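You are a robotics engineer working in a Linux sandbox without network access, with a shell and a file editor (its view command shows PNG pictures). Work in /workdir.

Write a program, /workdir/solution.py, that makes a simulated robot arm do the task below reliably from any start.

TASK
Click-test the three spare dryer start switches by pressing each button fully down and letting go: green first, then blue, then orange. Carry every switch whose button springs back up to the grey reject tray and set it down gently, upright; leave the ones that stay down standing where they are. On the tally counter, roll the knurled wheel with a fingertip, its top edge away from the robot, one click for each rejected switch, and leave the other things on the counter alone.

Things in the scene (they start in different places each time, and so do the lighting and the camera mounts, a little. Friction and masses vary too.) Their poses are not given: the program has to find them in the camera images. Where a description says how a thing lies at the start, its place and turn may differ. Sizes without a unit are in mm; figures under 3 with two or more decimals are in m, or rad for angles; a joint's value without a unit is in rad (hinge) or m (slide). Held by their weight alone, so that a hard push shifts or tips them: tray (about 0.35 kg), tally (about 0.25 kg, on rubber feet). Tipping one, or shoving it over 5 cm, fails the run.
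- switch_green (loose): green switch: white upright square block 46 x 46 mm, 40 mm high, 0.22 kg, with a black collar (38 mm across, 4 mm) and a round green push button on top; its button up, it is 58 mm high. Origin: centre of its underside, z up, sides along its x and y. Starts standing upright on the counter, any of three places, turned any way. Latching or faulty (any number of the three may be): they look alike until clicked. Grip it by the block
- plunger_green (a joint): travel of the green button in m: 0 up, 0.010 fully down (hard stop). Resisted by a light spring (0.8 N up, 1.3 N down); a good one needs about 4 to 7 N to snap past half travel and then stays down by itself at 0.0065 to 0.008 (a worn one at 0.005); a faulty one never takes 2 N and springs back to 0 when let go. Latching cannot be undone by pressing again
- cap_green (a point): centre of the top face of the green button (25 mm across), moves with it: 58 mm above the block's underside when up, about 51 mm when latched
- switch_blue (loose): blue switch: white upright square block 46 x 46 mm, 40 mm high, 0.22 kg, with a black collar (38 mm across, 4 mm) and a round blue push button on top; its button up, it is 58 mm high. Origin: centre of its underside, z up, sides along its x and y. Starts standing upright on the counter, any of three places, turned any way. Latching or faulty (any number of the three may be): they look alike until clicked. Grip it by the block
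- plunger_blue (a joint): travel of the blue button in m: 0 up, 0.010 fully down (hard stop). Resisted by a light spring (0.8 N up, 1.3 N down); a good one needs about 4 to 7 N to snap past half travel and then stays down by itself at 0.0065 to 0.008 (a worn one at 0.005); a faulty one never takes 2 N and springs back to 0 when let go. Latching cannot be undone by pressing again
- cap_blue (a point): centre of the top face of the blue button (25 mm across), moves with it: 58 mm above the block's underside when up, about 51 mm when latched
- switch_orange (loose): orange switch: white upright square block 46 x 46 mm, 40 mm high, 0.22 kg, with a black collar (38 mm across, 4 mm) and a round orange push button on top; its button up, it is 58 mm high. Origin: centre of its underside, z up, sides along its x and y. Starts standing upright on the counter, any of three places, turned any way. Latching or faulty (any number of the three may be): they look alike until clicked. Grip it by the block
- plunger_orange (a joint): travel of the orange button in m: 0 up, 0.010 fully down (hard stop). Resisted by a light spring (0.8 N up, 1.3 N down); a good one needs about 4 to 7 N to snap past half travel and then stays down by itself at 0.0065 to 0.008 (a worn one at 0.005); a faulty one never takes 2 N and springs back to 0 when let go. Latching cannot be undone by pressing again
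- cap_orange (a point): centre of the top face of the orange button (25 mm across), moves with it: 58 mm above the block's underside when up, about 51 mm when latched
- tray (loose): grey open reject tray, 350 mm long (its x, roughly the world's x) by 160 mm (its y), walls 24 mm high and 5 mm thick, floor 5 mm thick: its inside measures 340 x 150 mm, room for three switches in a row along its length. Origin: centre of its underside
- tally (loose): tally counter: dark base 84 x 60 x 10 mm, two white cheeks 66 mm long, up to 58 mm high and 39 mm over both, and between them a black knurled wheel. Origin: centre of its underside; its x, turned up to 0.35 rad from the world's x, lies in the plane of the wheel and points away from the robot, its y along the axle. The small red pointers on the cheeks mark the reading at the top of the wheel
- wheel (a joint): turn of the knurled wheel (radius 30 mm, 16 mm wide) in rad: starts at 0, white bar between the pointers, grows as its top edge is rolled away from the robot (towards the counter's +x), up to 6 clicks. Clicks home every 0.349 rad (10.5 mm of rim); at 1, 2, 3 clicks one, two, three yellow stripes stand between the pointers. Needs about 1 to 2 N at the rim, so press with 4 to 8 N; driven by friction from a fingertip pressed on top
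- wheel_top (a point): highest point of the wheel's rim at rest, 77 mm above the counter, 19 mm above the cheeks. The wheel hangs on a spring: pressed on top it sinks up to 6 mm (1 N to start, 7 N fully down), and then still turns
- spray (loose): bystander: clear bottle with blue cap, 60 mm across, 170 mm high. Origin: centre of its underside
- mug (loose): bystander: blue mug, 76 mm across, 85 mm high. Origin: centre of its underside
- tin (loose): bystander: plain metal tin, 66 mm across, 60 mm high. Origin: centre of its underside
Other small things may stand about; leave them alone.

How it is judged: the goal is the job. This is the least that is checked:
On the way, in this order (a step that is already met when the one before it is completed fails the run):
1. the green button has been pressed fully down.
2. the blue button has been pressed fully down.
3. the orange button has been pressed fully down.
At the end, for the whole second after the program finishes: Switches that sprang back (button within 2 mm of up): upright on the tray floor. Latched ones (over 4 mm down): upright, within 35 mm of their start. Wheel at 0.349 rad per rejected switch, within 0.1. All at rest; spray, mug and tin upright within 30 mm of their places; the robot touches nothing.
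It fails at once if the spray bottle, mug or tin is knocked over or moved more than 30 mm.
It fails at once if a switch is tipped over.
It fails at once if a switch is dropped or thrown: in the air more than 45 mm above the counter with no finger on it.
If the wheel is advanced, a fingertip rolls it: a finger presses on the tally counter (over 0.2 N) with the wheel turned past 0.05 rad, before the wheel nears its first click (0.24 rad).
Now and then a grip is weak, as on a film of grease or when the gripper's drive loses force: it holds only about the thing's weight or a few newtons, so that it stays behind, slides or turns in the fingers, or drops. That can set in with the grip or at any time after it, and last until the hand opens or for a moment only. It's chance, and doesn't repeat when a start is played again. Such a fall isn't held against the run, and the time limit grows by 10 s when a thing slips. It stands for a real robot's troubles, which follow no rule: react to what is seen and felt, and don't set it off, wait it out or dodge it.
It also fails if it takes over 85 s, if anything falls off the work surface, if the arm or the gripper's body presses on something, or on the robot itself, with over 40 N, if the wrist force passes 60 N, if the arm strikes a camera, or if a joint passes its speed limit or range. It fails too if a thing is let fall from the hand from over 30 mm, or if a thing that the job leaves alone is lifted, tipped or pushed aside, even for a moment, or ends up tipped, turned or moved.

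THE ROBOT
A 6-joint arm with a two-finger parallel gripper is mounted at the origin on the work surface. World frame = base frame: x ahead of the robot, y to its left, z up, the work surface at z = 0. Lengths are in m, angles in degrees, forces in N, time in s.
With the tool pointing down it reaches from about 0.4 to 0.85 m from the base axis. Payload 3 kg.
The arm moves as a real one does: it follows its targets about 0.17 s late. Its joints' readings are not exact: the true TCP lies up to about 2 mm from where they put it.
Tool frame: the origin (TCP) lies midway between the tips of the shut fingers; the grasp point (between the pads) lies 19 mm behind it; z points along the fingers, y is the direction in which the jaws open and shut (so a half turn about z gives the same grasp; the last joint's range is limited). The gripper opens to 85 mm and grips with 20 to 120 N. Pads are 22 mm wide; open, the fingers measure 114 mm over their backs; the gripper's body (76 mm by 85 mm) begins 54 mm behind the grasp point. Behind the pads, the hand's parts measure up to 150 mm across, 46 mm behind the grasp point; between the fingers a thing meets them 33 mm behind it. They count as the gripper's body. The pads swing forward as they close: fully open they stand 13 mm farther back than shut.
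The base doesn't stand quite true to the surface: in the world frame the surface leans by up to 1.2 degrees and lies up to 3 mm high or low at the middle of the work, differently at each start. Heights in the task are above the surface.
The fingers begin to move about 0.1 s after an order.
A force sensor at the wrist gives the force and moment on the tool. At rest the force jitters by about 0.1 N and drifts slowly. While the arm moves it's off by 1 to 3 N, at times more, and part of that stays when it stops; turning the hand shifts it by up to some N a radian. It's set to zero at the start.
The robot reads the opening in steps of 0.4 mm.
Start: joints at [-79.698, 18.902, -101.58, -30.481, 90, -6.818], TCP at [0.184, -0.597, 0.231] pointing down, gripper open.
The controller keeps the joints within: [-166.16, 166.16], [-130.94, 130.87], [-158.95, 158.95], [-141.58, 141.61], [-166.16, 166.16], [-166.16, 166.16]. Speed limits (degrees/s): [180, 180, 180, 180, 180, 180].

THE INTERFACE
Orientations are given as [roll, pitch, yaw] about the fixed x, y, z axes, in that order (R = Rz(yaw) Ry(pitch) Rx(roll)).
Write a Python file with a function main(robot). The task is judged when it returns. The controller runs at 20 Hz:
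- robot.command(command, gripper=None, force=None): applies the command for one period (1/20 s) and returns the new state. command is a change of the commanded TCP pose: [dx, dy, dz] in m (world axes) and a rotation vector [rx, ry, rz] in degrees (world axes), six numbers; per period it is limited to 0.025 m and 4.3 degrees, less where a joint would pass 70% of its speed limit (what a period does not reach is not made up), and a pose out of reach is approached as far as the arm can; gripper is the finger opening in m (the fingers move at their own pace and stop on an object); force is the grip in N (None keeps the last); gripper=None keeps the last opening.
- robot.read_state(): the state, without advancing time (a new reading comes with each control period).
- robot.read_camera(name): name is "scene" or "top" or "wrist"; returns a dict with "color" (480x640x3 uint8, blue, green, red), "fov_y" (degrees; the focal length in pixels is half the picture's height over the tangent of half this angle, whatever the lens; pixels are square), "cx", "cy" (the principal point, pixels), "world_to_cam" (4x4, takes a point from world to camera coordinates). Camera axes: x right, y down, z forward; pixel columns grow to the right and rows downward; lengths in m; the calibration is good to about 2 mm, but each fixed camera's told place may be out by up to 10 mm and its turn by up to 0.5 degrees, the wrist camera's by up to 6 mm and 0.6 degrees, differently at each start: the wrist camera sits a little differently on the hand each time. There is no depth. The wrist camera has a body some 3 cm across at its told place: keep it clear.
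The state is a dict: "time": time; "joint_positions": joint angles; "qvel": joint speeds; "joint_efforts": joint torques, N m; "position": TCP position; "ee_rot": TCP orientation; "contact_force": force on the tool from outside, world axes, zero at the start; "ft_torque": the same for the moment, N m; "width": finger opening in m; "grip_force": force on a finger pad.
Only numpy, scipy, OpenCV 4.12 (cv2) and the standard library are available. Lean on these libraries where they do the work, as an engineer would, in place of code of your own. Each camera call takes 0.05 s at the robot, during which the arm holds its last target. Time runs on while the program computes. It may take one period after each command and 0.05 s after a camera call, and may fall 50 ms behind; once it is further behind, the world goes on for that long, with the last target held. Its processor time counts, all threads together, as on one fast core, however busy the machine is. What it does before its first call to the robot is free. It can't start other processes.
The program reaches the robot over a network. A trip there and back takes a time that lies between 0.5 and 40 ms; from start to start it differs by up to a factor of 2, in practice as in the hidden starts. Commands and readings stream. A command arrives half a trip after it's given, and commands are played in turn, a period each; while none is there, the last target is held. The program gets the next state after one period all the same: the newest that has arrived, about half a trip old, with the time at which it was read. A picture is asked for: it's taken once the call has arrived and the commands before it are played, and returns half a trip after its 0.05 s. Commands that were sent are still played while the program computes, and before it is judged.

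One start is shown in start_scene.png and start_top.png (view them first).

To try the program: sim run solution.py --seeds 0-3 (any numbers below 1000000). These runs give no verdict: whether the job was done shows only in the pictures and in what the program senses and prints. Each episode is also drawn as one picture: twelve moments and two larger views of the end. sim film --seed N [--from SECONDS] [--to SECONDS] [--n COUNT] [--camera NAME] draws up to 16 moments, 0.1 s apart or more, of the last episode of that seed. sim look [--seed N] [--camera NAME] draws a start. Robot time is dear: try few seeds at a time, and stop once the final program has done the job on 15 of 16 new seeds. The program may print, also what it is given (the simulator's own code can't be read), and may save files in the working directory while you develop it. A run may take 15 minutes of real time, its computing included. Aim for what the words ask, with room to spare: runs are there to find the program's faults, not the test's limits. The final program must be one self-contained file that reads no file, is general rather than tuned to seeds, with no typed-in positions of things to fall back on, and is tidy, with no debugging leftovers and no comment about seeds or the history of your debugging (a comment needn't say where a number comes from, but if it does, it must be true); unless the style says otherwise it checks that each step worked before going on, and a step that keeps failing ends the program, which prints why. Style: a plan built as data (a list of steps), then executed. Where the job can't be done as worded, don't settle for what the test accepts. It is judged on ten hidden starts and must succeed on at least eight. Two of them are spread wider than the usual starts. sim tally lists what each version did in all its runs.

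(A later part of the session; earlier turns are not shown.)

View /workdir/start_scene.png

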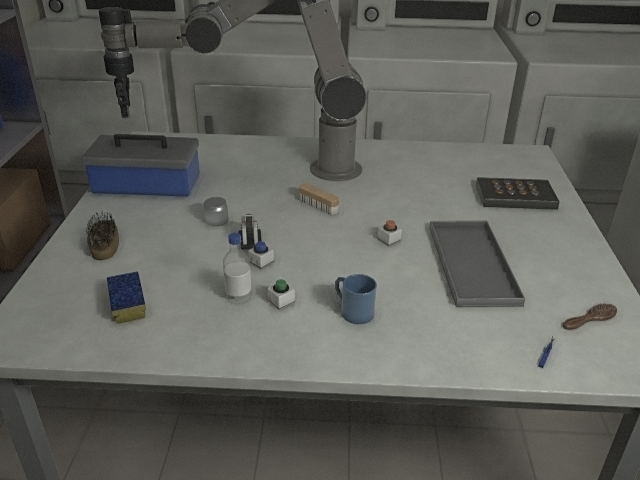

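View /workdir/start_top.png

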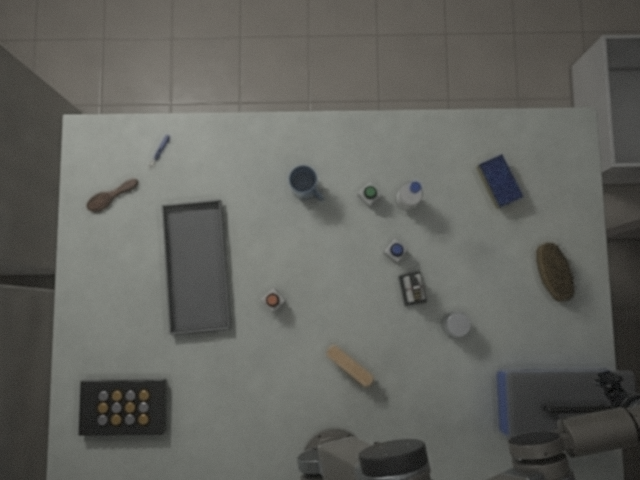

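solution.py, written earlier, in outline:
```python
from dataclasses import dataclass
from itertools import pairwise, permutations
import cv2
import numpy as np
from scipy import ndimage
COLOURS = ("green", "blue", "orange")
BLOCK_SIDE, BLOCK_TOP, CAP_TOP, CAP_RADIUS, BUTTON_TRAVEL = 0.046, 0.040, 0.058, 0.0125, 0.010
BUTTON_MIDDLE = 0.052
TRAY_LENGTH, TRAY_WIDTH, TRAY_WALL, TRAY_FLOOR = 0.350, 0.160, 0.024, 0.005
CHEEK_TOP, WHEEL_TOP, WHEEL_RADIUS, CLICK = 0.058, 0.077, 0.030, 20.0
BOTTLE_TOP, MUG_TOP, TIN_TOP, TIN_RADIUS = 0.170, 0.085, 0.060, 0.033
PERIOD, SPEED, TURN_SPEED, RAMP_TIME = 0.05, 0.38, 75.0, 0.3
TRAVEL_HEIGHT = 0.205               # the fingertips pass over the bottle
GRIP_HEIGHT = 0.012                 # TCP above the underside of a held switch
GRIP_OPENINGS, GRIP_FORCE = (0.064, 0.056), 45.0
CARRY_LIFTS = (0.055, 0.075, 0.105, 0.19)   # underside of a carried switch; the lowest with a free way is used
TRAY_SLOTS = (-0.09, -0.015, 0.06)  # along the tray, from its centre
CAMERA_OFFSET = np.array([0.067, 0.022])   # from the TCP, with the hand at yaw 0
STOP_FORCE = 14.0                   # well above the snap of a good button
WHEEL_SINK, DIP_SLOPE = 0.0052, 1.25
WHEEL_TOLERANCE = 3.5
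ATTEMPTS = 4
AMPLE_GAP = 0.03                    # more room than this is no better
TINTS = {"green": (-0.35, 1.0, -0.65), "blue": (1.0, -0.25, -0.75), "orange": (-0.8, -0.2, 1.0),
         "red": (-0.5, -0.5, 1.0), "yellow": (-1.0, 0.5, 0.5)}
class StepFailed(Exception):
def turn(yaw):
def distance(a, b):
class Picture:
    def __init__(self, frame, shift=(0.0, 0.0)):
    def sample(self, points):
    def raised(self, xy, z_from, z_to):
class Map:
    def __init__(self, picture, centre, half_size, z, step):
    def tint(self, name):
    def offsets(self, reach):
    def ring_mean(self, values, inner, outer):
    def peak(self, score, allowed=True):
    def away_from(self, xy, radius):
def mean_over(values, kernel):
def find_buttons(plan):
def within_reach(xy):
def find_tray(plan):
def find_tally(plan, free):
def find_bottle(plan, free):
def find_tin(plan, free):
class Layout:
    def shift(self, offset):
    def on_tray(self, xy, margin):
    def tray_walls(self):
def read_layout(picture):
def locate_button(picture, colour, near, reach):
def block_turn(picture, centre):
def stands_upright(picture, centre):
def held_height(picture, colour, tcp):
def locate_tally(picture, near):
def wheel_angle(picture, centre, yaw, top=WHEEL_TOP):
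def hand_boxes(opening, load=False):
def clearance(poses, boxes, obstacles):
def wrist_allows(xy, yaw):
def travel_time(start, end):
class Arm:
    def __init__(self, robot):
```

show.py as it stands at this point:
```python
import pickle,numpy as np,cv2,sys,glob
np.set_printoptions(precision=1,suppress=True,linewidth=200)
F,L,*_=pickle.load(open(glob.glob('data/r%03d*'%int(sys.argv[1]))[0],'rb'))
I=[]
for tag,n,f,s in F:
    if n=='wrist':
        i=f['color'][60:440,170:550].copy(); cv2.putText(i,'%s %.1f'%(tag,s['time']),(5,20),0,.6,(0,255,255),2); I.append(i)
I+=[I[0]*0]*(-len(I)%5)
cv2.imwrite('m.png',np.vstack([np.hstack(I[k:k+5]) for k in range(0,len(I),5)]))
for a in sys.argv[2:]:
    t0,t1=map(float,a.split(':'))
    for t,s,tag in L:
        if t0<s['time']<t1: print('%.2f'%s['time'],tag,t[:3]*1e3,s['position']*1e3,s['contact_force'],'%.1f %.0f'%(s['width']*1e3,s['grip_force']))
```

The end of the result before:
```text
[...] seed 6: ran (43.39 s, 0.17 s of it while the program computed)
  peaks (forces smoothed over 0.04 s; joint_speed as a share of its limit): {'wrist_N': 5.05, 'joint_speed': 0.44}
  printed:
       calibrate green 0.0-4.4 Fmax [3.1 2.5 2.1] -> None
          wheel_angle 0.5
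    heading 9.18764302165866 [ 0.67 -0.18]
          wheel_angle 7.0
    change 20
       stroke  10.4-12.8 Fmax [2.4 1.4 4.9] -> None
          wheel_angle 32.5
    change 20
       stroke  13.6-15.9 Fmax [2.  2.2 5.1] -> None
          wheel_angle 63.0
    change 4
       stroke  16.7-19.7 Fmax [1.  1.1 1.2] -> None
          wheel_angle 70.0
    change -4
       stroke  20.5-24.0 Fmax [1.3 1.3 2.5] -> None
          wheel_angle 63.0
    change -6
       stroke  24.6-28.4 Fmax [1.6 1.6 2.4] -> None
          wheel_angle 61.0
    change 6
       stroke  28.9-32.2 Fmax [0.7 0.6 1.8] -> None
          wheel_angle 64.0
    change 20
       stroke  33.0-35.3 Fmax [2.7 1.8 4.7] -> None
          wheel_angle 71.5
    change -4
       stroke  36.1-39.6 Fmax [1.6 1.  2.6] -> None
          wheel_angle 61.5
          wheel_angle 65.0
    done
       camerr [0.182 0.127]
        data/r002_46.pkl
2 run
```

```bash
cd /workdir; python3 show.py 2 7:16 | awk 'NR%1==0' | cut -c1-120 | sed -n '1,200p' | awk '{print}' | grep -v "^$" | sed -n '25,170p'; python3 - <<'E'
import pickle,glob,cv2,numpy as np
o=[]
for k in(1,2):
    F=pickle.load(open(glob.glob('data/r%03d*'%k)[0],'rb'))[0]
    W=[f for f in F if f[1]=='wrist'][2:]
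    for i,f in enumerate(W):
        im=f[2]['color']; o.append(cv2.resize(im[75:205,270:380] if i in(0,len(W)-1) else im[130:312,275:429],(330,390),interpolation=cv2.INTER_CUBIC))
    o.append(o[0]*0)
cv2.imwrite('m.png',np.vstack([np.hstack(o[k:k+6]) for k in range(0,24,6)]))
E
```

View /workdir/m.png

```text
8.21 touch_wheel [ 669.6 -180.2   86.8] [ 669.8 -180.5   89.4] [-0.5 -0.6  0.2] 0.0 0
8.26 touch_wheel [ 669.6 -180.2   86.1] [ 669.8 -180.4   88.8] [-0.2 -0.5 -0.3] 0.0 0
8.31 touch_wheel [ 669.6 -180.2   85.5] [ 669.8 -180.4   88.2] [-0.5 -0.8  0. ] 0.0 0
8.36 touch_wheel [ 669.6 -180.2   84.8] [ 669.8 -180.4   87.5] [-0.6 -0.6  0.3] 0.0 0
8.41 touch_wheel [ 669.6 -180.2   84.2] [ 669.7 -180.4   86.9] [-0.6 -0.3  0. ] 0.0 0
8.46 touch_wheel [ 669.6 -180.2   83.5] [ 669.7 -180.4   86.2] [-0.7 -0.4  0.3] 0.0 0
8.51 touch_wheel [ 669.6 -180.2   82.9] [ 669.7 -180.4   85.6] [-0.6 -0.3  0.1] 0.0 0
8.56 touch_wheel [ 669.6 -180.2   82.2] [ 669.7 -180.4   84.9] [-0.3 -0.2  0.3] 0.0 0
8.61 touch_wheel [ 669.6 -180.2   81.6] [ 669.7 -180.4   84.3] [-0.7 -0.5  0. ] 0.0 0
8.66 touch_wheel [ 669.6 -180.2   80.9] [ 669.7 -180.4   83.6] [-0.5 -0.5  0.4] 0.0 0
8.71 touch_wheel [ 669.6 -180.2   80.3] [ 669.7 -180.4   83. ] [-0.4 -0.4  0.7] 0.0 0
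8.76 touch_wheel [ 669.6 -180.2   79.6] [ 669.7 -180.4   82.3] [-0.6 -0.6  0.5] 0.0 0
8.81 touch_wheel [ 669.6 -180.2   79. ] [ 669.7 -180.4   81.7] [-0.5 -0.6  0.1] 0.0 0
8.86 touch_wheel [ 669.6 -180.2   78.3] [ 669.7 -180.4   81. ] [-0.7 -0.6  0.3] 0.0 0
8.91 touch_wheel [ 669.6 -180.2   77.7] [ 669.7 -180.4   80.4] [-0.6 -0.7  0.2] 0.0 0
8.96 touch_wheel [ 669.6 -180.2   77. ] [ 669.7 -180.4   79.7] [-0.5 -0.4  0.1] 0.0 0
9.01 touch_wheel [ 669.6 -180.2   76.4] [ 669.7 -180.4   79.1] [-0.3 -0.2  0.5] 0.0 0
9.06 touch_wheel [ 669.6 -180.2   75.7] [ 669.7 -180.4   78.4] [-0.3 -0.6  0.2] 0.0 0
9.11 touch_wheel [ 669.6 -180.2   75.1] [ 669.7 -180.4   77.8] [-0.6 -0.4 -0. ] 0.0 0
9.16 touch_wheel [ 669.6 -180.2   74.4] [ 669.8 -180.4   77.2] [-0.7 -0.5  1.1] 0.0 0
9.21 touch_wheel [ 669.6 -180.2   73.8] [ 669.8 -180.5   76.6] [-0.7 -0.6  1.6] 0.0 1
9.26 touch_wheel [ 669.6 -180.2   73.1] [ 669.9 -180.4   76. ] [-0.8 -0.2  1.8] 0.0 1
9.31 touch_wheel [ 669.6 -180.2   72.5] [ 669.9 -180.5   75.4] [-0.4  0.1  2.9] 0.0 1
9.36 touch_wheel [ 669.6 -180.2   76.1] [ 669.9 -180.5   74.8] [-0.4  0.2  2.9] 0.0 2
9.41 touch_wheel [ 669.6 -180.2   83.5] [ 669.9 -180.5   74.6] [-0.3  0.2  3.4] 0.0 2
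9.46 touch_wheel [ 669.6 -180.2   87.2] [ 669.9 -180.5   74.6] [-0.6  0.1  3.4] 0.0 2
9.51 touch_wheel [ 669.6 -180.2   87.2] [ 669.7 -180.4   75.6] [-0.5 -0.6  1. ] 0.0 1
9.56 touch_wheel [ 669.6 -180.2   87.2] [ 668.9 -180.1   77.6] [-0.4 -0.8 -0.2] 0.0 0
9.61 touch_wheel [ 669.6 -180.2   87.2] [ 668.5 -179.9   79.6] [-0.4 -0.7  0.3] 0.0 0
9.66 touch_wheel [ 669.6 -180.2   87.2] [ 668.3 -179.9   81.5] [-0.1 -0.5 -0.2] 0.0 0
9.71 touch_wheel [ 669.6 -180.2   87.2] [ 668.2 -179.8   82.8] [-0.8 -0.3 -0. ] 0.0 0
9.76 touch_wheel [ 669.6 -180.2   87.2] [ 668.2 -179.8   83.8] [-0.6 -0.7  0.3] 0.0 0
9.81  [ 668.  -180.9   87.2] [ 668.2 -179.8   84.4] [-0.4 -0.6  0.2] 0.0 0
9.86  [ 664.8 -182.2   87.2] [ 668.3 -179.9   85.2] [-0.6 -0.2 -0.5] 0.0 0
9.91  [ 660.  -184.2   87.2] [ 668.6 -180.    86.5] [-0.7 -0.1 -0.2] 0.0 0
9.96  [ 653.6 -186.9   87.2] [ 668.  -179.8   87.8] [-0.1 -0.8  0.7] 0.0 0
10.01  [ 648.8 -188.8   87.2] [ 664.7 -179.    87.2] [-0.3  0.3 -0.5] 0.0 0
10.06  [ 645.6 -190.2   87.2] [ 660.6 -180.1   87. ] [-0.9 -0.1  0.2] 0.0 0
10.11  [ 644.  -190.8   87.2] [ 656.5 -182.2   87.3] [-0.7 -0.1  0.8] 0.0 0
10.16  [ 644.  -190.8   87.2] [ 652.6 -184.5   87.5] [-0.2 -0.7  0.6] 0.0 0
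10.21  [ 644.  -190.8   87.2] [ 649.5 -186.4   87.6] [-1.  -1.2  0.2] 0.0 0
10.26  [ 644.  -190.8   87.2] [ 647.4 -187.9   87.7] [-0.4 -0.7  0.3] 0.0 0
10.31  [ 644.  -190.8   87.2] [ 646.1 -189.    87.7] [-0.7 -1.   0.2] 0.0 0
10.36  [ 644.  -190.8   87.2] [ 645.3 -189.7   87.7] [-0.9 -0.4  0. ] 0.0 0
10.41  [ 644.  -190.8   87.2] [ 644.9 -190.1   87.7] [-1.  -0.6 -0.2] 0.0 0
10.52 stroke [ 644.  -190.8   87.2] [ 644.4 -190.6   87.7] [-0.4 -0.4  0.1] 0.0 0
10.57 stroke [ 645.3 -189.7   86.9] [ 644.3 -190.7   87.7] [-0.5 -0.7  0.1] 0.0 0
10.62 stroke [ 646.5 -188.6   86.6] [ 644.3 -190.8   87.7] [-0.4 -0.5  0.1] 0.0 0
10.67 stroke [ 647.7 -187.5   86.3] [ 644.3 -190.8   87.7] [-0.5 -0.6  0. ] 0.0 0
10.72 stroke [ 648.9 -186.3   86. ] [ 644.3 -190.8   87.7] [-0.6 -0.6  0.2] 0.0 0
10.77 stroke [ 650.1 -185.2   85.8] [ 644.3 -190.8   87.7] [-0.6 -0.5  0.1] 0.0 0
10.82 stroke [ 651.3 -184.1   85.5] [ 645.  -191.    88.3] [-0.6 -1.  -0.5] 0.0 0
10.87 stroke [ 652.5 -183.    85.2] [ 646.8 -190.8   89.4] [-0.5 -0.9  0.6] 0.0 0
10.92 stroke [ 654.1 -182.7   84.6] [ 648.7 -189.7   89.5] [-0.8 -0.6  0.5] 0.0 0
10.97 stroke [ 655.6 -182.5   84. ] [ 650.6 -188.4   89.2] [-0.8 -1.   0.3] 0.0 0
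11.02 stroke [ 657.2 -182.2   83.4] [ 652.5 -187.1   88.6] [-0.8 -0.3  0.8] 0.0 0
11.07 stroke [ 658.7 -182.    82.8] [ 653.9 -185.8   87.4] [-1.1 -0.3  0.2] 0.0 0
11.12 stroke [ 660.3 -181.7   82.2] [ 655.3 -184.8   86.3] [-0.5 -0.5  0.4] 0.0 0
11.17 stroke [ 661.4 -181.6   81. ] [ 656.9 -183.9   85.4] [ 0.4 -0.6  0.3] 0.0 0
11.22 stroke [ 662.4 -181.4   79.7] [ 658.4 -183.3   84.4] [ 0.1 -0.7  0.5] 0.0 0
11.27 stroke [ 663.1 -181.3   78.8] [ 659.8 -182.8   83.4] [-0.5 -1.   0.2] 0.0 0
11.32 stroke [ 663.7 -181.2   78. ] [ 661.  -182.3   82.2] [-0.6 -0.5  0.1] 0.0 0
11.37 stroke [ 664.4 -181.1   77.2] [ 661.9 -182.    81.1] [-0.5 -0.7 -0.4] 0.0 0
11.42 stroke [ 665.  -181.    76.3] [ 662.7 -181.7   80. ] [-0.7 -0.2  0. ] 0.0 0
11.47 stroke [ 665.7 -180.9   75.5] [ 663.4 -181.5   79. ] [-0.9 -0.6  0.8] 0.0 0
11.52 stroke [ 666.4 -180.8   74.7] [ 664.1 -181.3   78. ] [-0.3 -0.4  0.5] 0.0 0
11.57 stroke [ 667.  -180.6   73.8] [ 664.7 -181.1   77. ] [-0.7 -1.   1.2] -0.0 1
11.62 stroke [ 667.7 -180.5   73. ] [ 665.3 -181.    76.1] [-0.5 -0.9  2.4] -0.0 1
11.67 stroke [ 668.3 -180.4   72.2] [ 665.9 -180.9   75.3] [-0.5 -1.5  3. ] -0.0 1
11.72 stroke [ 669.3 -180.3   72. ] [ 666.5 -180.8   74.4] [-0.9 -1.4  4. ] -0.0 2
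11.77 stroke [ 670.3 -180.1   72. ] [ 667.2 -180.7   73.6] [-0.3 -1.4  4.6] -0.0 2
11.82 stroke [ 671.1 -180.    72.6] [ 668.  -180.6   73.1] [-1.5 -1.3  5. ] -0.0 2
11.87 stroke [ 671.8 -179.9   73.4] [ 669.  -180.5   72.9] [-2.8 -0.8  4.7] -0.0 2
11.92 stroke [ 672.4 -179.8   74.3] [ 670.3 -180.4   73.4] [-1.1  0.1  4.5] -0.0 2
11.97 stroke [ 673.1 -179.7   75.1] [ 671.5 -180.3   74.2] [-0.8  0.9  3.5] -0.0 2
12.02 stroke [ 673.7 -179.6   75.9] [ 672.6 -180.    75. ] [-0.9  0.1  3.2] 0.0 1
12.07 stroke [ 674.4 -179.5   76.8] [ 673.1 -179.9   75.3] [-0.9 -0.8  2.6] -0.0 1
12.12 stroke [ 675.1 -179.3   77.6] [ 673.4 -179.8   75.6] [-0.9 -1.   2.4] -0.0 1
12.17 stroke [ 675.7 -179.2   78.4] [ 673.9 -179.7   76. ] [-0.5 -0.9  1.9] -0.0 1
12.22 stroke [ 676.4 -179.1   79.3] [ 674.3 -179.6   76.3] [-0.6 -1.2  1.6] -0.0 1
12.27 stroke [ 677.  -179.    80.1] [ 674.8 -179.5   76.7] [-0.7 -1.7  1.2] -0.0 1
12.32 stroke [ 677.7 -178.9   80.9] [ 675.3 -179.4   77.1] [-0.4 -1.4  0.8] -0.0 0
12.37 stroke [ 678.7 -178.8   82.1] [ 675.8 -179.2   77.4] [-0.4 -1.3  0.7] 0.0 0
12.42 stroke [ 679.7 -178.6   83.3] [ 676.3 -179.    77.9] [-0.9 -0.5  0.2] 0.0 0
12.47 stroke [ 680.6 -178.4   84.6] [ 677.  -178.8   78.4] [-0.3 -0.4 -0. ] 0.0 0
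12.52 stroke [ 681.6 -178.3   85.8] [ 677.8 -178.6   79. ] [-0.3 -0.6 -0.4] 0.0 0
12.57 stroke [ 682.6 -178.1   87. ] [ 678.6 -178.4   79.7] [-0.2 -0.5 -0.3] 0.0 0
12.62 stroke [ 683.6 -178.    88.2] [ 679.6 -178.3   81.2] [ 0.  -1.5  0.1] 0.0 0
12.67 stroke [ 683.6 -178.    88.2] [ 680.8 -178.2   83.1] [-1.1 -0.9  0.2] 0.0 0
12.72 stroke [ 683.6 -178.    88.2] [ 681.9 -178.1   84.8] [-1.2 -0.3  0.1] 0.0 0
12.77 stroke [ 683.6 -178.    88.2] [ 682.6 -178.1   86.1] [-0.5 -0.9  0.2] 0.0 0
12.82  [ 682.  -178.5   88.1] [ 683.  -178.1   86.9] [-0.9 -0.4  0.2] 0.0 0
12.87  [ 678.9 -179.5   88.1] [ 683.2 -178.1   87.5] [-1.3 -0.4 -0.4] 0.0 0
12.92  [ 674.1 -181.1   87.9] [ 683.5 -178.2   88.7] [-0.7 -0.6 -0.3] 0.0 0
12.97  [ 667.8 -183.1   87.8] [ 683.2 -178.1   90.3] [ 0.6 -1.3  1.3] 0.0 0
13.02  [ 659.9 -185.7   87.6] [ 680.1 -177.    89.8] [ 0.6  0.3 -0.8] 0.0 0
13.07  [ 653.5 -187.7   87.4] [ 675.7 -177.3   89.3] [ 1.1 -1.  -0.6] 0.0 0
13.12  [ 648.8 -189.3   87.3] [ 670.3 -178.8   89.1] [0.1 0.3 0.3] 0.0 0
13.17  [ 645.6 -190.3   87.2] [ 664.7 -180.6   89. ] [ 0.4  0.3 -0.3] 0.0 0
13.22  [ 644.  -190.8   87.2] [ 659.4 -182.4   88.9] [-0.2 -0.3 -0.5] 0.0 0
13.27  [ 644.  -190.8   87.2] [ 655.  -183.9   88.8] [-1.1 -0.7 -0.7] 0.0 0
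13.32  [ 644.  -190.8   87.2] [ 651.6 -185.4   88.7] [-0.6 -1.6 -0.7] 0.0 0
13.37  [ 644.  -190.8   87.2] [ 649.2 -186.7   88.6] [-1.  -1.1  0. ] 0.0 0
13.42  [ 644.  -190.8   87.2] [ 647.5 -187.7   88.4] [-1.3 -0.7 -0.2] 0.0 0
13.47  [ 644.  -190.8   87.2] [ 646.4 -188.6   88.2] [-0.8 -0.7 -0.1] 0.0 0
13.52  [ 644.  -190.8   87.2] [ 645.7 -189.2   88.1] [-0.6 -0.1 -0.5] 0.0 0
13.57  [ 644.  -190.8   87.2] [ 645.2 -189.7   88. ] [-0.6 -0.7  0.2] 0.0 0
13.68 stroke [ 644.  -190.8   87.2] [ 644.7 -190.4   87.9] [-0.4 -0.8  0.1] 0.0 0
13.72 stroke [ 645.3 -189.7   86.9] [ 644.5 -190.6   87.8] [-0.4 -0.7  0. ] 0.0 0
13.78 stroke [ 646.5 -188.6   86.6] [ 644.5 -190.6   87.8] [-0.4 -0.5  0.3] 0.0 0
13.82 stroke [ 647.7 -187.5   86.3] [ 644.5 -190.7   87.8] [-0.3 -0.6  0. ] 0.0 0
13.88 stroke [ 648.9 -186.3   86. ] [ 644.5 -190.6   87.8] [-0.5 -0.8  0.1] 0.0 0
13.93 stroke [ 650.1 -185.2   85.8] [ 644.5 -190.6   87.9] [-0.5 -0.8  0. ] 0.0 0
13.97 stroke [ 651.3 -184.1   85.5] [ 645.  -190.8   88.3] [-1.2 -0.3 -1. ] 0.0 0
14.03 stroke [ 652.5 -183.    85.2] [ 646.7 -190.9   89.3] [-0.6 -1.1 -0.1] 0.0 0
14.07 stroke [ 654.1 -182.7   84.6] [ 648.6 -189.9   89.4] [-0.9 -0.8  0.1] 0.0 0
14.12 stroke [ 655.6 -182.5   84. ] [ 650.5 -188.5   89.1] [-0.8 -0.4  0.5] 0.0 0
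14.18 stroke [ 657.2 -182.2   83.4] [ 652.4 -187.2   88.6] [-0.1 -0.3  1. ] 0.0 0
14.22 stroke [ 658.7 -182.    82.8] [ 653.9 -186.    87.5] [-0.7 -1.   0. ] 0.0 0
14.28 stroke [ 660.3 -181.7   82.2] [ 655.3 -184.9   86.3] [-0.7 -1.   0.4] 0.0 0
14.32 stroke [ 661.4 -181.6   81. ] [ 656.9 -184.1   85.4] [-0.8  0.2  0.2] 0.0 0
14.38 stroke [ 662.4 -181.4   79.7] [ 658.4 -183.4   84.4] [-0.8 -0.9  0.4] 0.0 0
14.43 stroke [ 663.1 -181.3   78.8] [ 659.8 -182.8   83.4] [-1.1 -0.3  0.2] 0.0 0
14.47 stroke [ 663.7 -181.2   78. ] [ 661.  -182.4   82.2] [-0.2 -0.5  0.1] 0.0 0
14.53 stroke [ 664.4 -181.1   77.2] [ 661.9 -182.    81.1] [-0.6 -0.4  0.4] 0.0 0
14.57 stroke [ 665.  -181.    76.3] [ 662.7 -181.8   80. ] [-0.5 -0.7  0.1] 0.0 0
14.62 stroke [ 665.7 -180.9   75.5] [ 663.4 -181.5   79. ] [-0.5 -0.5 -0.3] 0.0 0
14.68 stroke [ 666.4 -180.8   74.7] [ 664.1 -181.3   78. ] [-0.3 -1.   0.2] 0.0 0
14.72 stroke [ 667.  -180.6   73.8] [ 664.7 -181.2   77. ] [-0.7 -0.9  1.4] -0.0 1
14.78 stroke [ 667.7 -180.5   73. ] [ 665.3 -181.    76.1] [-1.1 -1.2  1.9] -0.0 1
14.82 stroke [ 668.3 -180.4   72.2] [ 665.9 -180.9   75.2] [-1.9 -1.3  2.9] -0.0 1
14.88 stroke [ 669.3 -180.3   72. ] [ 666.5 -180.8   74.3] [-2.4 -1.6  3.7] -0.0 2
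14.93 stroke [ 670.3 -180.1   72. ] [ 667.1 -180.7   73.5] [-0.7 -0.6  4.3] -0.0 2
14.97 stroke [ 671.1 -180.    72.6] [ 668.  -180.6   73.1] [0.5 0.6 4.6] -0.0 2
15.03 stroke [ 671.8 -179.9   73.4] [ 669.2 -180.5   73.1] [-2.  -0.7  5.2] -0.0 2
15.07 stroke [ 672.4 -179.8   74.3] [ 670.3 -180.4   73.4] [-0.6  0.1  4.3] 0.0 2
15.12 stroke [ 673.1 -179.7   75.1] [ 671.5 -180.3   74.2] [-0.7  1.7  3.3] 0.0 2
15.18 stroke [ 673.7 -179.6   75.9] [ 672.6 -180.    75. ] [-0.6  0.4  2.9] 0.0 1
15.22 stroke [ 674.4 -179.5   76.8] [ 673.  -179.8   75.3] [-0.4 -0.3  2.5] 0.0 1
15.28 stroke [ 675.1 -179.3   77.6] [ 673.4 -179.8   75.6] [-0.7 -0.7  2.1] 0.0 1
15.32 stroke [ 675.7 -179.2   78.4] [ 673.9 -179.7   76. ] [-0.7 -0.8  1.8] 0.0 1
15.38 stroke [ 676.4 -179.1   79.3] [ 674.3 -179.6   76.3] [-0.5 -0.8  1.5] 0.0 1
15.43 stroke [ 677.  -179.    80.1] [ 674.8 -179.5   76.7] [-0.4 -1.1  1.1] 0.0 1
15.47 stroke [ 677.7 -178.9   80.9] [ 675.3 -179.4   77. ] [-1.2 -1.1  0.7] 0.0 0
15.53 stroke [ 678.7 -178.8   82.1] [ 675.8 -179.2   77.4] [-0.9 -0.9  0.4] 0.0 0
15.57 stroke [ 679.7 -178.6   83.3] [ 676.3 -179.    77.8] [-0.8 -0.4 -0.2] 0.0 0
```

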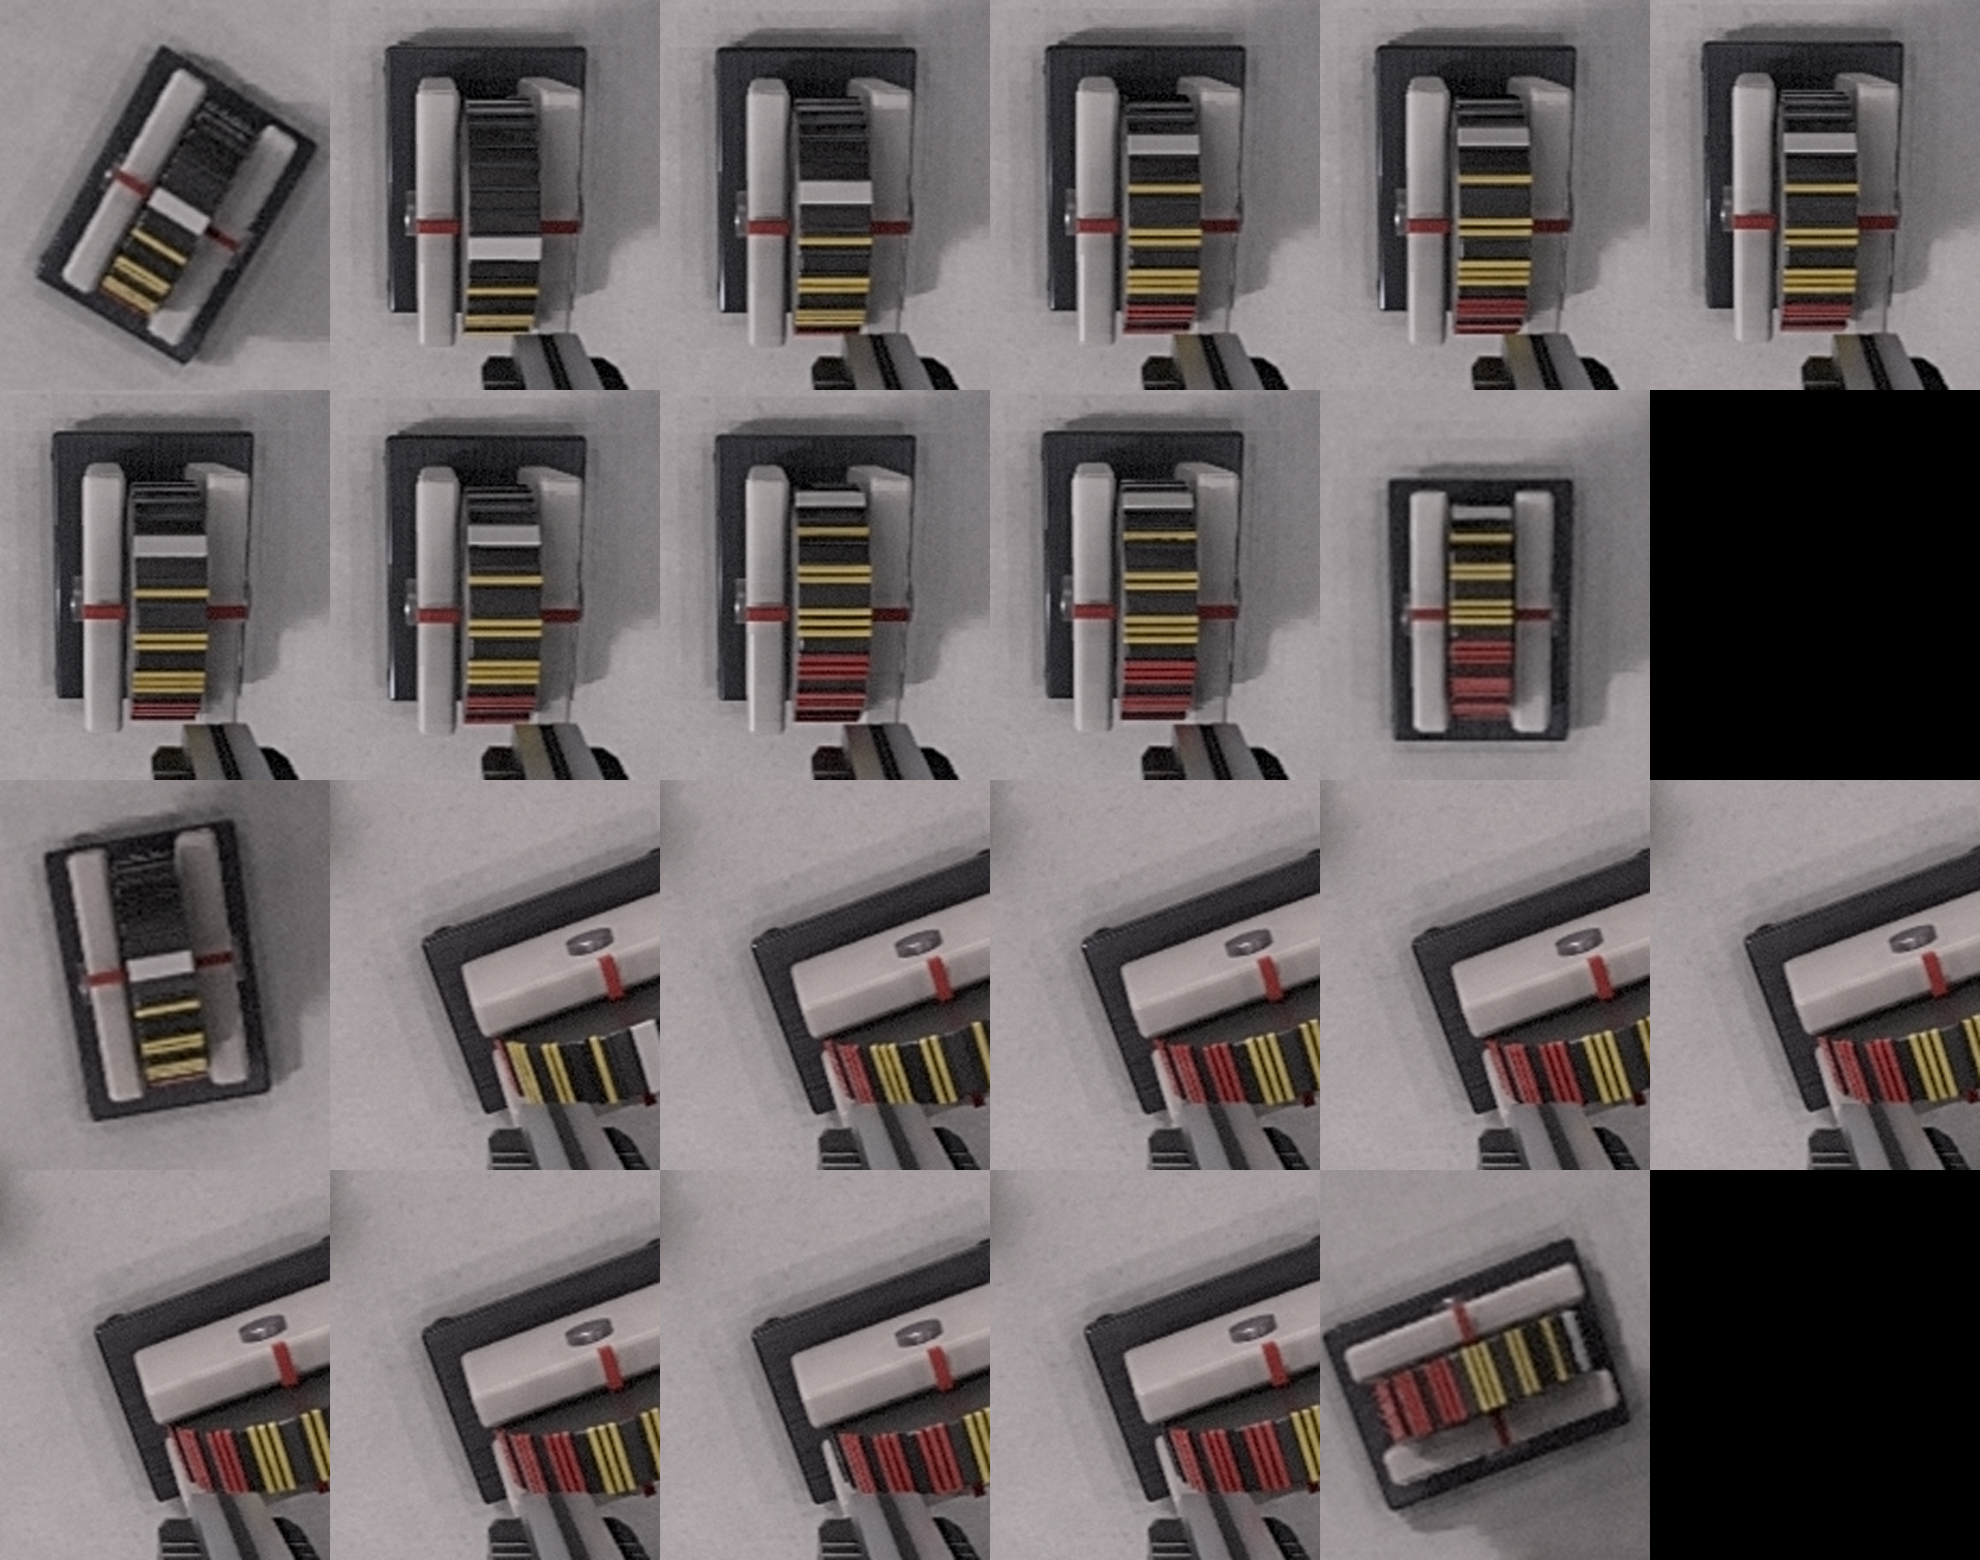

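```bash
cd /workdir; cat > t4.py <<'E'
import pickle,glob
from solution import *
def rim(p,c,h,top):
    angles=np.arange(-50,50.1,.5)
    around, across = np.meshgrid(np.radians(angles), np.linspace(-0.012, 0.012, 25))
    xy = c + np.dstack([WHEEL_RADIUS * np.sin(around), across]) @ turn(h).T
    return p.sample(np.dstack([xy, top - WHEEL_RADIUS * (1 - np.cos(around))]))
cols=[]
for k,top in((1,None),(2,.0772)):
    F,L,S,lay,ce=pickle.load(open(glob.glob('data/r%03d*'%k)[0],'rb'))
    W=[f for f in F if f[1]=='wrist'][2:]
    P=[Picture(f[2],turn(f[3]['ee_rot'][2])@ce) for f in W]
    top=min(l[0][2] for l in L if l[2]=='stroke')+.0052
    c,h=locate_tally(P[0],lay['tally']); o=[]
    for i,p in enumerate(P):
        if i==len(P)-1: c,h=locate_tally(p,c)
        r=rim(p,c,h,top); o.append(np.exp(r)-12); o.append(np.full((2,201,3),255))
        if k==1 and i in(1,8): print(np.c_[np.arange(-50,50.1,.5),r[9:16].mean(0)][20:181:2].round(2).tolist())
    im=np.vstack(o).clip(0,255).astype(np.uint8); im[:,20::40]=(0,255,0); cols.append(cv2.resize(im,None,fx=4,fy=3,interpolation=cv2.INTER_NEAREST))
cv2.imwrite('m.png',np.hstack(cols))
E
python3 t4.py
```

View /workdir/m.png

```text
[[-40.0, 4.53, 4.86, 4.97], [-39.0, 4.61, 4.91, 5.02], [-38.0, 4.74, 5.0, 5.1], [-37.0, 4.69, 4.93, 5.03], [-36.0, 4.57, 4.81, 4.9], [-35.0, 4.12, 4.4, 4.52], [-34.0, 3.37, 3.78, 3.94], [-33.0, 3.26, 3.57, 3.72], [-32.0, 3.3, 3.49, 3.61], [-31.0, 3.45, 3.53, 3.61], [-30.0, 3.6, 3.64, 3.69], [-29.0, 3.75, 3.76, 3.79], [-28.0, 3.87, 3.86, 3.89], [-27.0, 3.88, 3.87, 3.9], [-26.0, 3.88, 3.88, 3.93], [-25.0, 3.78, 3.85, 3.9], [-24.0, 3.21, 3.45, 3.58], [-23.0, 3.09, 3.56, 3.74], [-22.0, 3.74, 4.14, 4.28], [-21.0, 4.41, 4.71, 4.81], [-20.0, 4.86, 5.09, 5.17], [-19.0, 4.81, 5.07, 5.16], [-18.0, 4.35, 4.7, 4.81], [-17.0, 3.66, 4.14, 4.3], [-16.0, 3.35, 3.79, 3.95], [-15.0, 3.51, 3.73, 3.85], [-14.0, 3.77, 3.83, 3.9], [-13.0, 3.88, 3.89, 3.93], [-12.0, 3.61, 3.57, 3.62], [-11.0, 3.94, 3.91, 3.94], [-10.0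, 3.96, 3.93, 3.96], [-9.0, 3.98, 3.96, 3.99], [-8.0, 3.93, 3.91, 3.94], [-7.0, 3.92, 3.9, 3.93], [-6.0, 3.76, 3.71, 3.77], [-5.0, 3.4, 3.33, 3.44], [-4.0, 4.56, 4.54, 4.58], [-3.0, 5.21, 5.19, 5.22], [-2.0, 5.17, 5.16, 5.19], [-1.0, 5.13, 5.12, 5.15], [0.0, 5.12, 5.11, 5.14], [1.0, 5.11, 5.1, 5.13], [2.0, 5.12, 5.1, 5.14], [3.0, 5.13, 5.12, 5.15], [4.0, 5.16, 5.15, 5.18], [5.0, 5.11, 5.09, 5.12], [6.0, 4.63, 4.61, 4.64], [7.0, 3.96, 3.9, 3.95], [8.0, 3.49, 3.41, 3.47], [9.0, 4.04, 4.01, 4.05], [10.0, 4.06, 4.04, 4.08], [11.0, 4.08, 4.06, 4.1], [12.0, 4.12, 4.1, 4.13], [13.0, 4.13, 4.11, 4.15], [14.0, 4.13, 4.1, 4.13], [15.0, 4.03, 3.98, 4.01], [16.0, 4.09, 4.03, 4.05], [17.0, 3.98, 3.93, 3.94], [18.0, 3.88, 3.83, 3.85], [19.0, 4.04, 4.01, 4.04], [20.0, 4.08, 4.07, 4.1], [21.0, 4.08, 4.06, 4.1], [22.0, 4.08, 4.06, 4.1], [23.0, 4.05, 4.02, 4.06], [24.0, 4.06, 4.02, 4.05], [25.0, 3.76, 3.7, 3.74], [26.0, 4.21, 4.16, 4.18], [27.0, 4.09, 4.04, 4.06], [28.0, 3.86, 3.8, 3.84], [29.0, 3.99, 3.95, 3.99], [30.0, 3.99, 3.96, 4.0], [31.0, 4.0, 3.98, 4.02], [32.0, 3.98, 3.96, 4.0], [33.0, 3.97, 3.95, 3.99], [34.0, 3.95, 3.92, 3.96], [35.0, 3.96, 3.91, 3.95], [36.0, 4.11, 4.07, 4.08], [37.0, 4.19, 4.14, 4.16], [38.0, 4.07, 4.01, 4.04], [39.0, 3.93, 3.89, 3.93], [40.0, 3.82, 3.8, 3.84]]
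[[-40.0, 3.6, 3.56, 4.07], [-39.0, 4.01, 3.99, 4.38], [-38.0, 4.43, 4.41, 4.72], [-37.0, 4.65, 4.64, 4.92], [-36.0, 4.41, 4.39, 4.78], [-35.0, 4.14, 4.12, 4.64], [-34.0, 3.94, 3.91, 4.56], [-33.0, 3.92, 3.9, 4.58], [-32.0, 4.02, 3.99, 4.65], [-31.0, 3.76, 3.72, 4.52], [-30.0, 4.0, 3.97, 4.64], [-29.0, 4.58, 4.57, 4.98], [-28.0, 4.5, 4.48, 4.9], [-27.0, 4.27, 4.24, 4.7], [-26.0, 3.82, 3.78, 4.34], [-25.0, 3.58, 3.54, 4.07], [-24.0, 3.51, 3.46, 3.89], [-23.0, 3.62, 3.58, 3.86], [-22.0, 3.85, 3.82, 3.99], [-21.0, 3.94, 3.93, 4.1], [-20.0, 3.91, 3.89, 4.17], [-19.0, 3.89, 3.87, 4.29], [-18.0, 4.15, 4.13, 4.58], [-17.0, 4.38, 4.36, 4.82], [-16.0, 4.24, 4.22, 4.8], [-15.0, 3.6, 3.57, 4.53], [-14.0, 3.25, 3.21, 4.44], [-13.0, 4.31, 4.3, 4.91], [-12.0, 4.38, 4.37, 4.95], [-11.0, 3.75, 3.72, 4.65], [-10.0, 3.25, 3.22, 4.46], [-9.0, 4.12, 4.1, 4.79], [-8.0, 4.36, 4.34, 4.89], [-7.0, 4.3, 4.27, 4.78], [-6.0, 4.05, 4.01, 4.5], [-5.0, 3.52, 3.45, 3.98], [-4.0, 3.85, 3.81, 4.03], [-3.0, 4.02, 4.0, 4.09], [-2.0, 4.03, 4.02, 4.07], [-1.0, 3.94, 3.97, 4.03], [0.0, 3.8, 3.93, 4.01], [1.0, 3.43, 3.83, 3.97], [2.0, 3.83, 4.29, 4.43], [3.0, 4.83, 5.09, 5.18], [4.0, 4.72, 5.05, 5.16], [5.0, 4.14, 4.66, 4.82], [6.0, 2.48, 3.87, 4.19], [7.0, 4.22, 4.68, 4.83], [8.0, 4.75, 5.08, 5.18], [9.0, 4.46, 4.86, 4.98], [10.0, 3.0, 3.78, 4.09], [11.0, 3.0, 4.08, 4.32], [12.0, 4.84, 5.12, 5.21], [13.0, 4.78, 5.05, 5.14], [14.0, 4.22, 4.55, 4.67], [15.0, 3.44, 3.86, 4.0], [16.0, 3.82, 3.96, 4.03], [17.0, 3.99, 4.02, 4.07], [18.0, 4.03, 4.02, 4.06], [19.0, 4.04, 4.03, 4.06], [20.0, 4.04, 4.02, 4.06], [21.0, 4.02, 4.0, 4.04], [22.0, 3.94, 3.95, 4.01], [23.0, 3.82, 3.95, 4.04], [24.0, 3.57, 3.94, 4.09], [25.0, 4.38, 4.68, 4.78], [26.0, 4.77, 5.04, 5.14], [27.0, 4.58, 4.93, 5.04], [28.0, 3.34, 4.24, 4.45], [29.0, 3.7, 4.41, 4.6], [30.0, 4.79, 5.08, 5.19], [31.0, 4.74, 5.03, 5.13], [32.0, 4.56, 4.84, 4.93], [33.0, 3.78, 4.14, 4.27], [34.0, 3.73, 3.91, 4.02], [35.0, 3.56, 3.62, 3.71], [36.0, 3.77, 3.77, 3.82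], [37.0, 3.81, 3.8, 3.84], [38.0, 3.8, 3.79, 3.83], [39.0, 3.82, 3.8, 3.83], [40.0, 3.8, 3.76, 3.81]]
```

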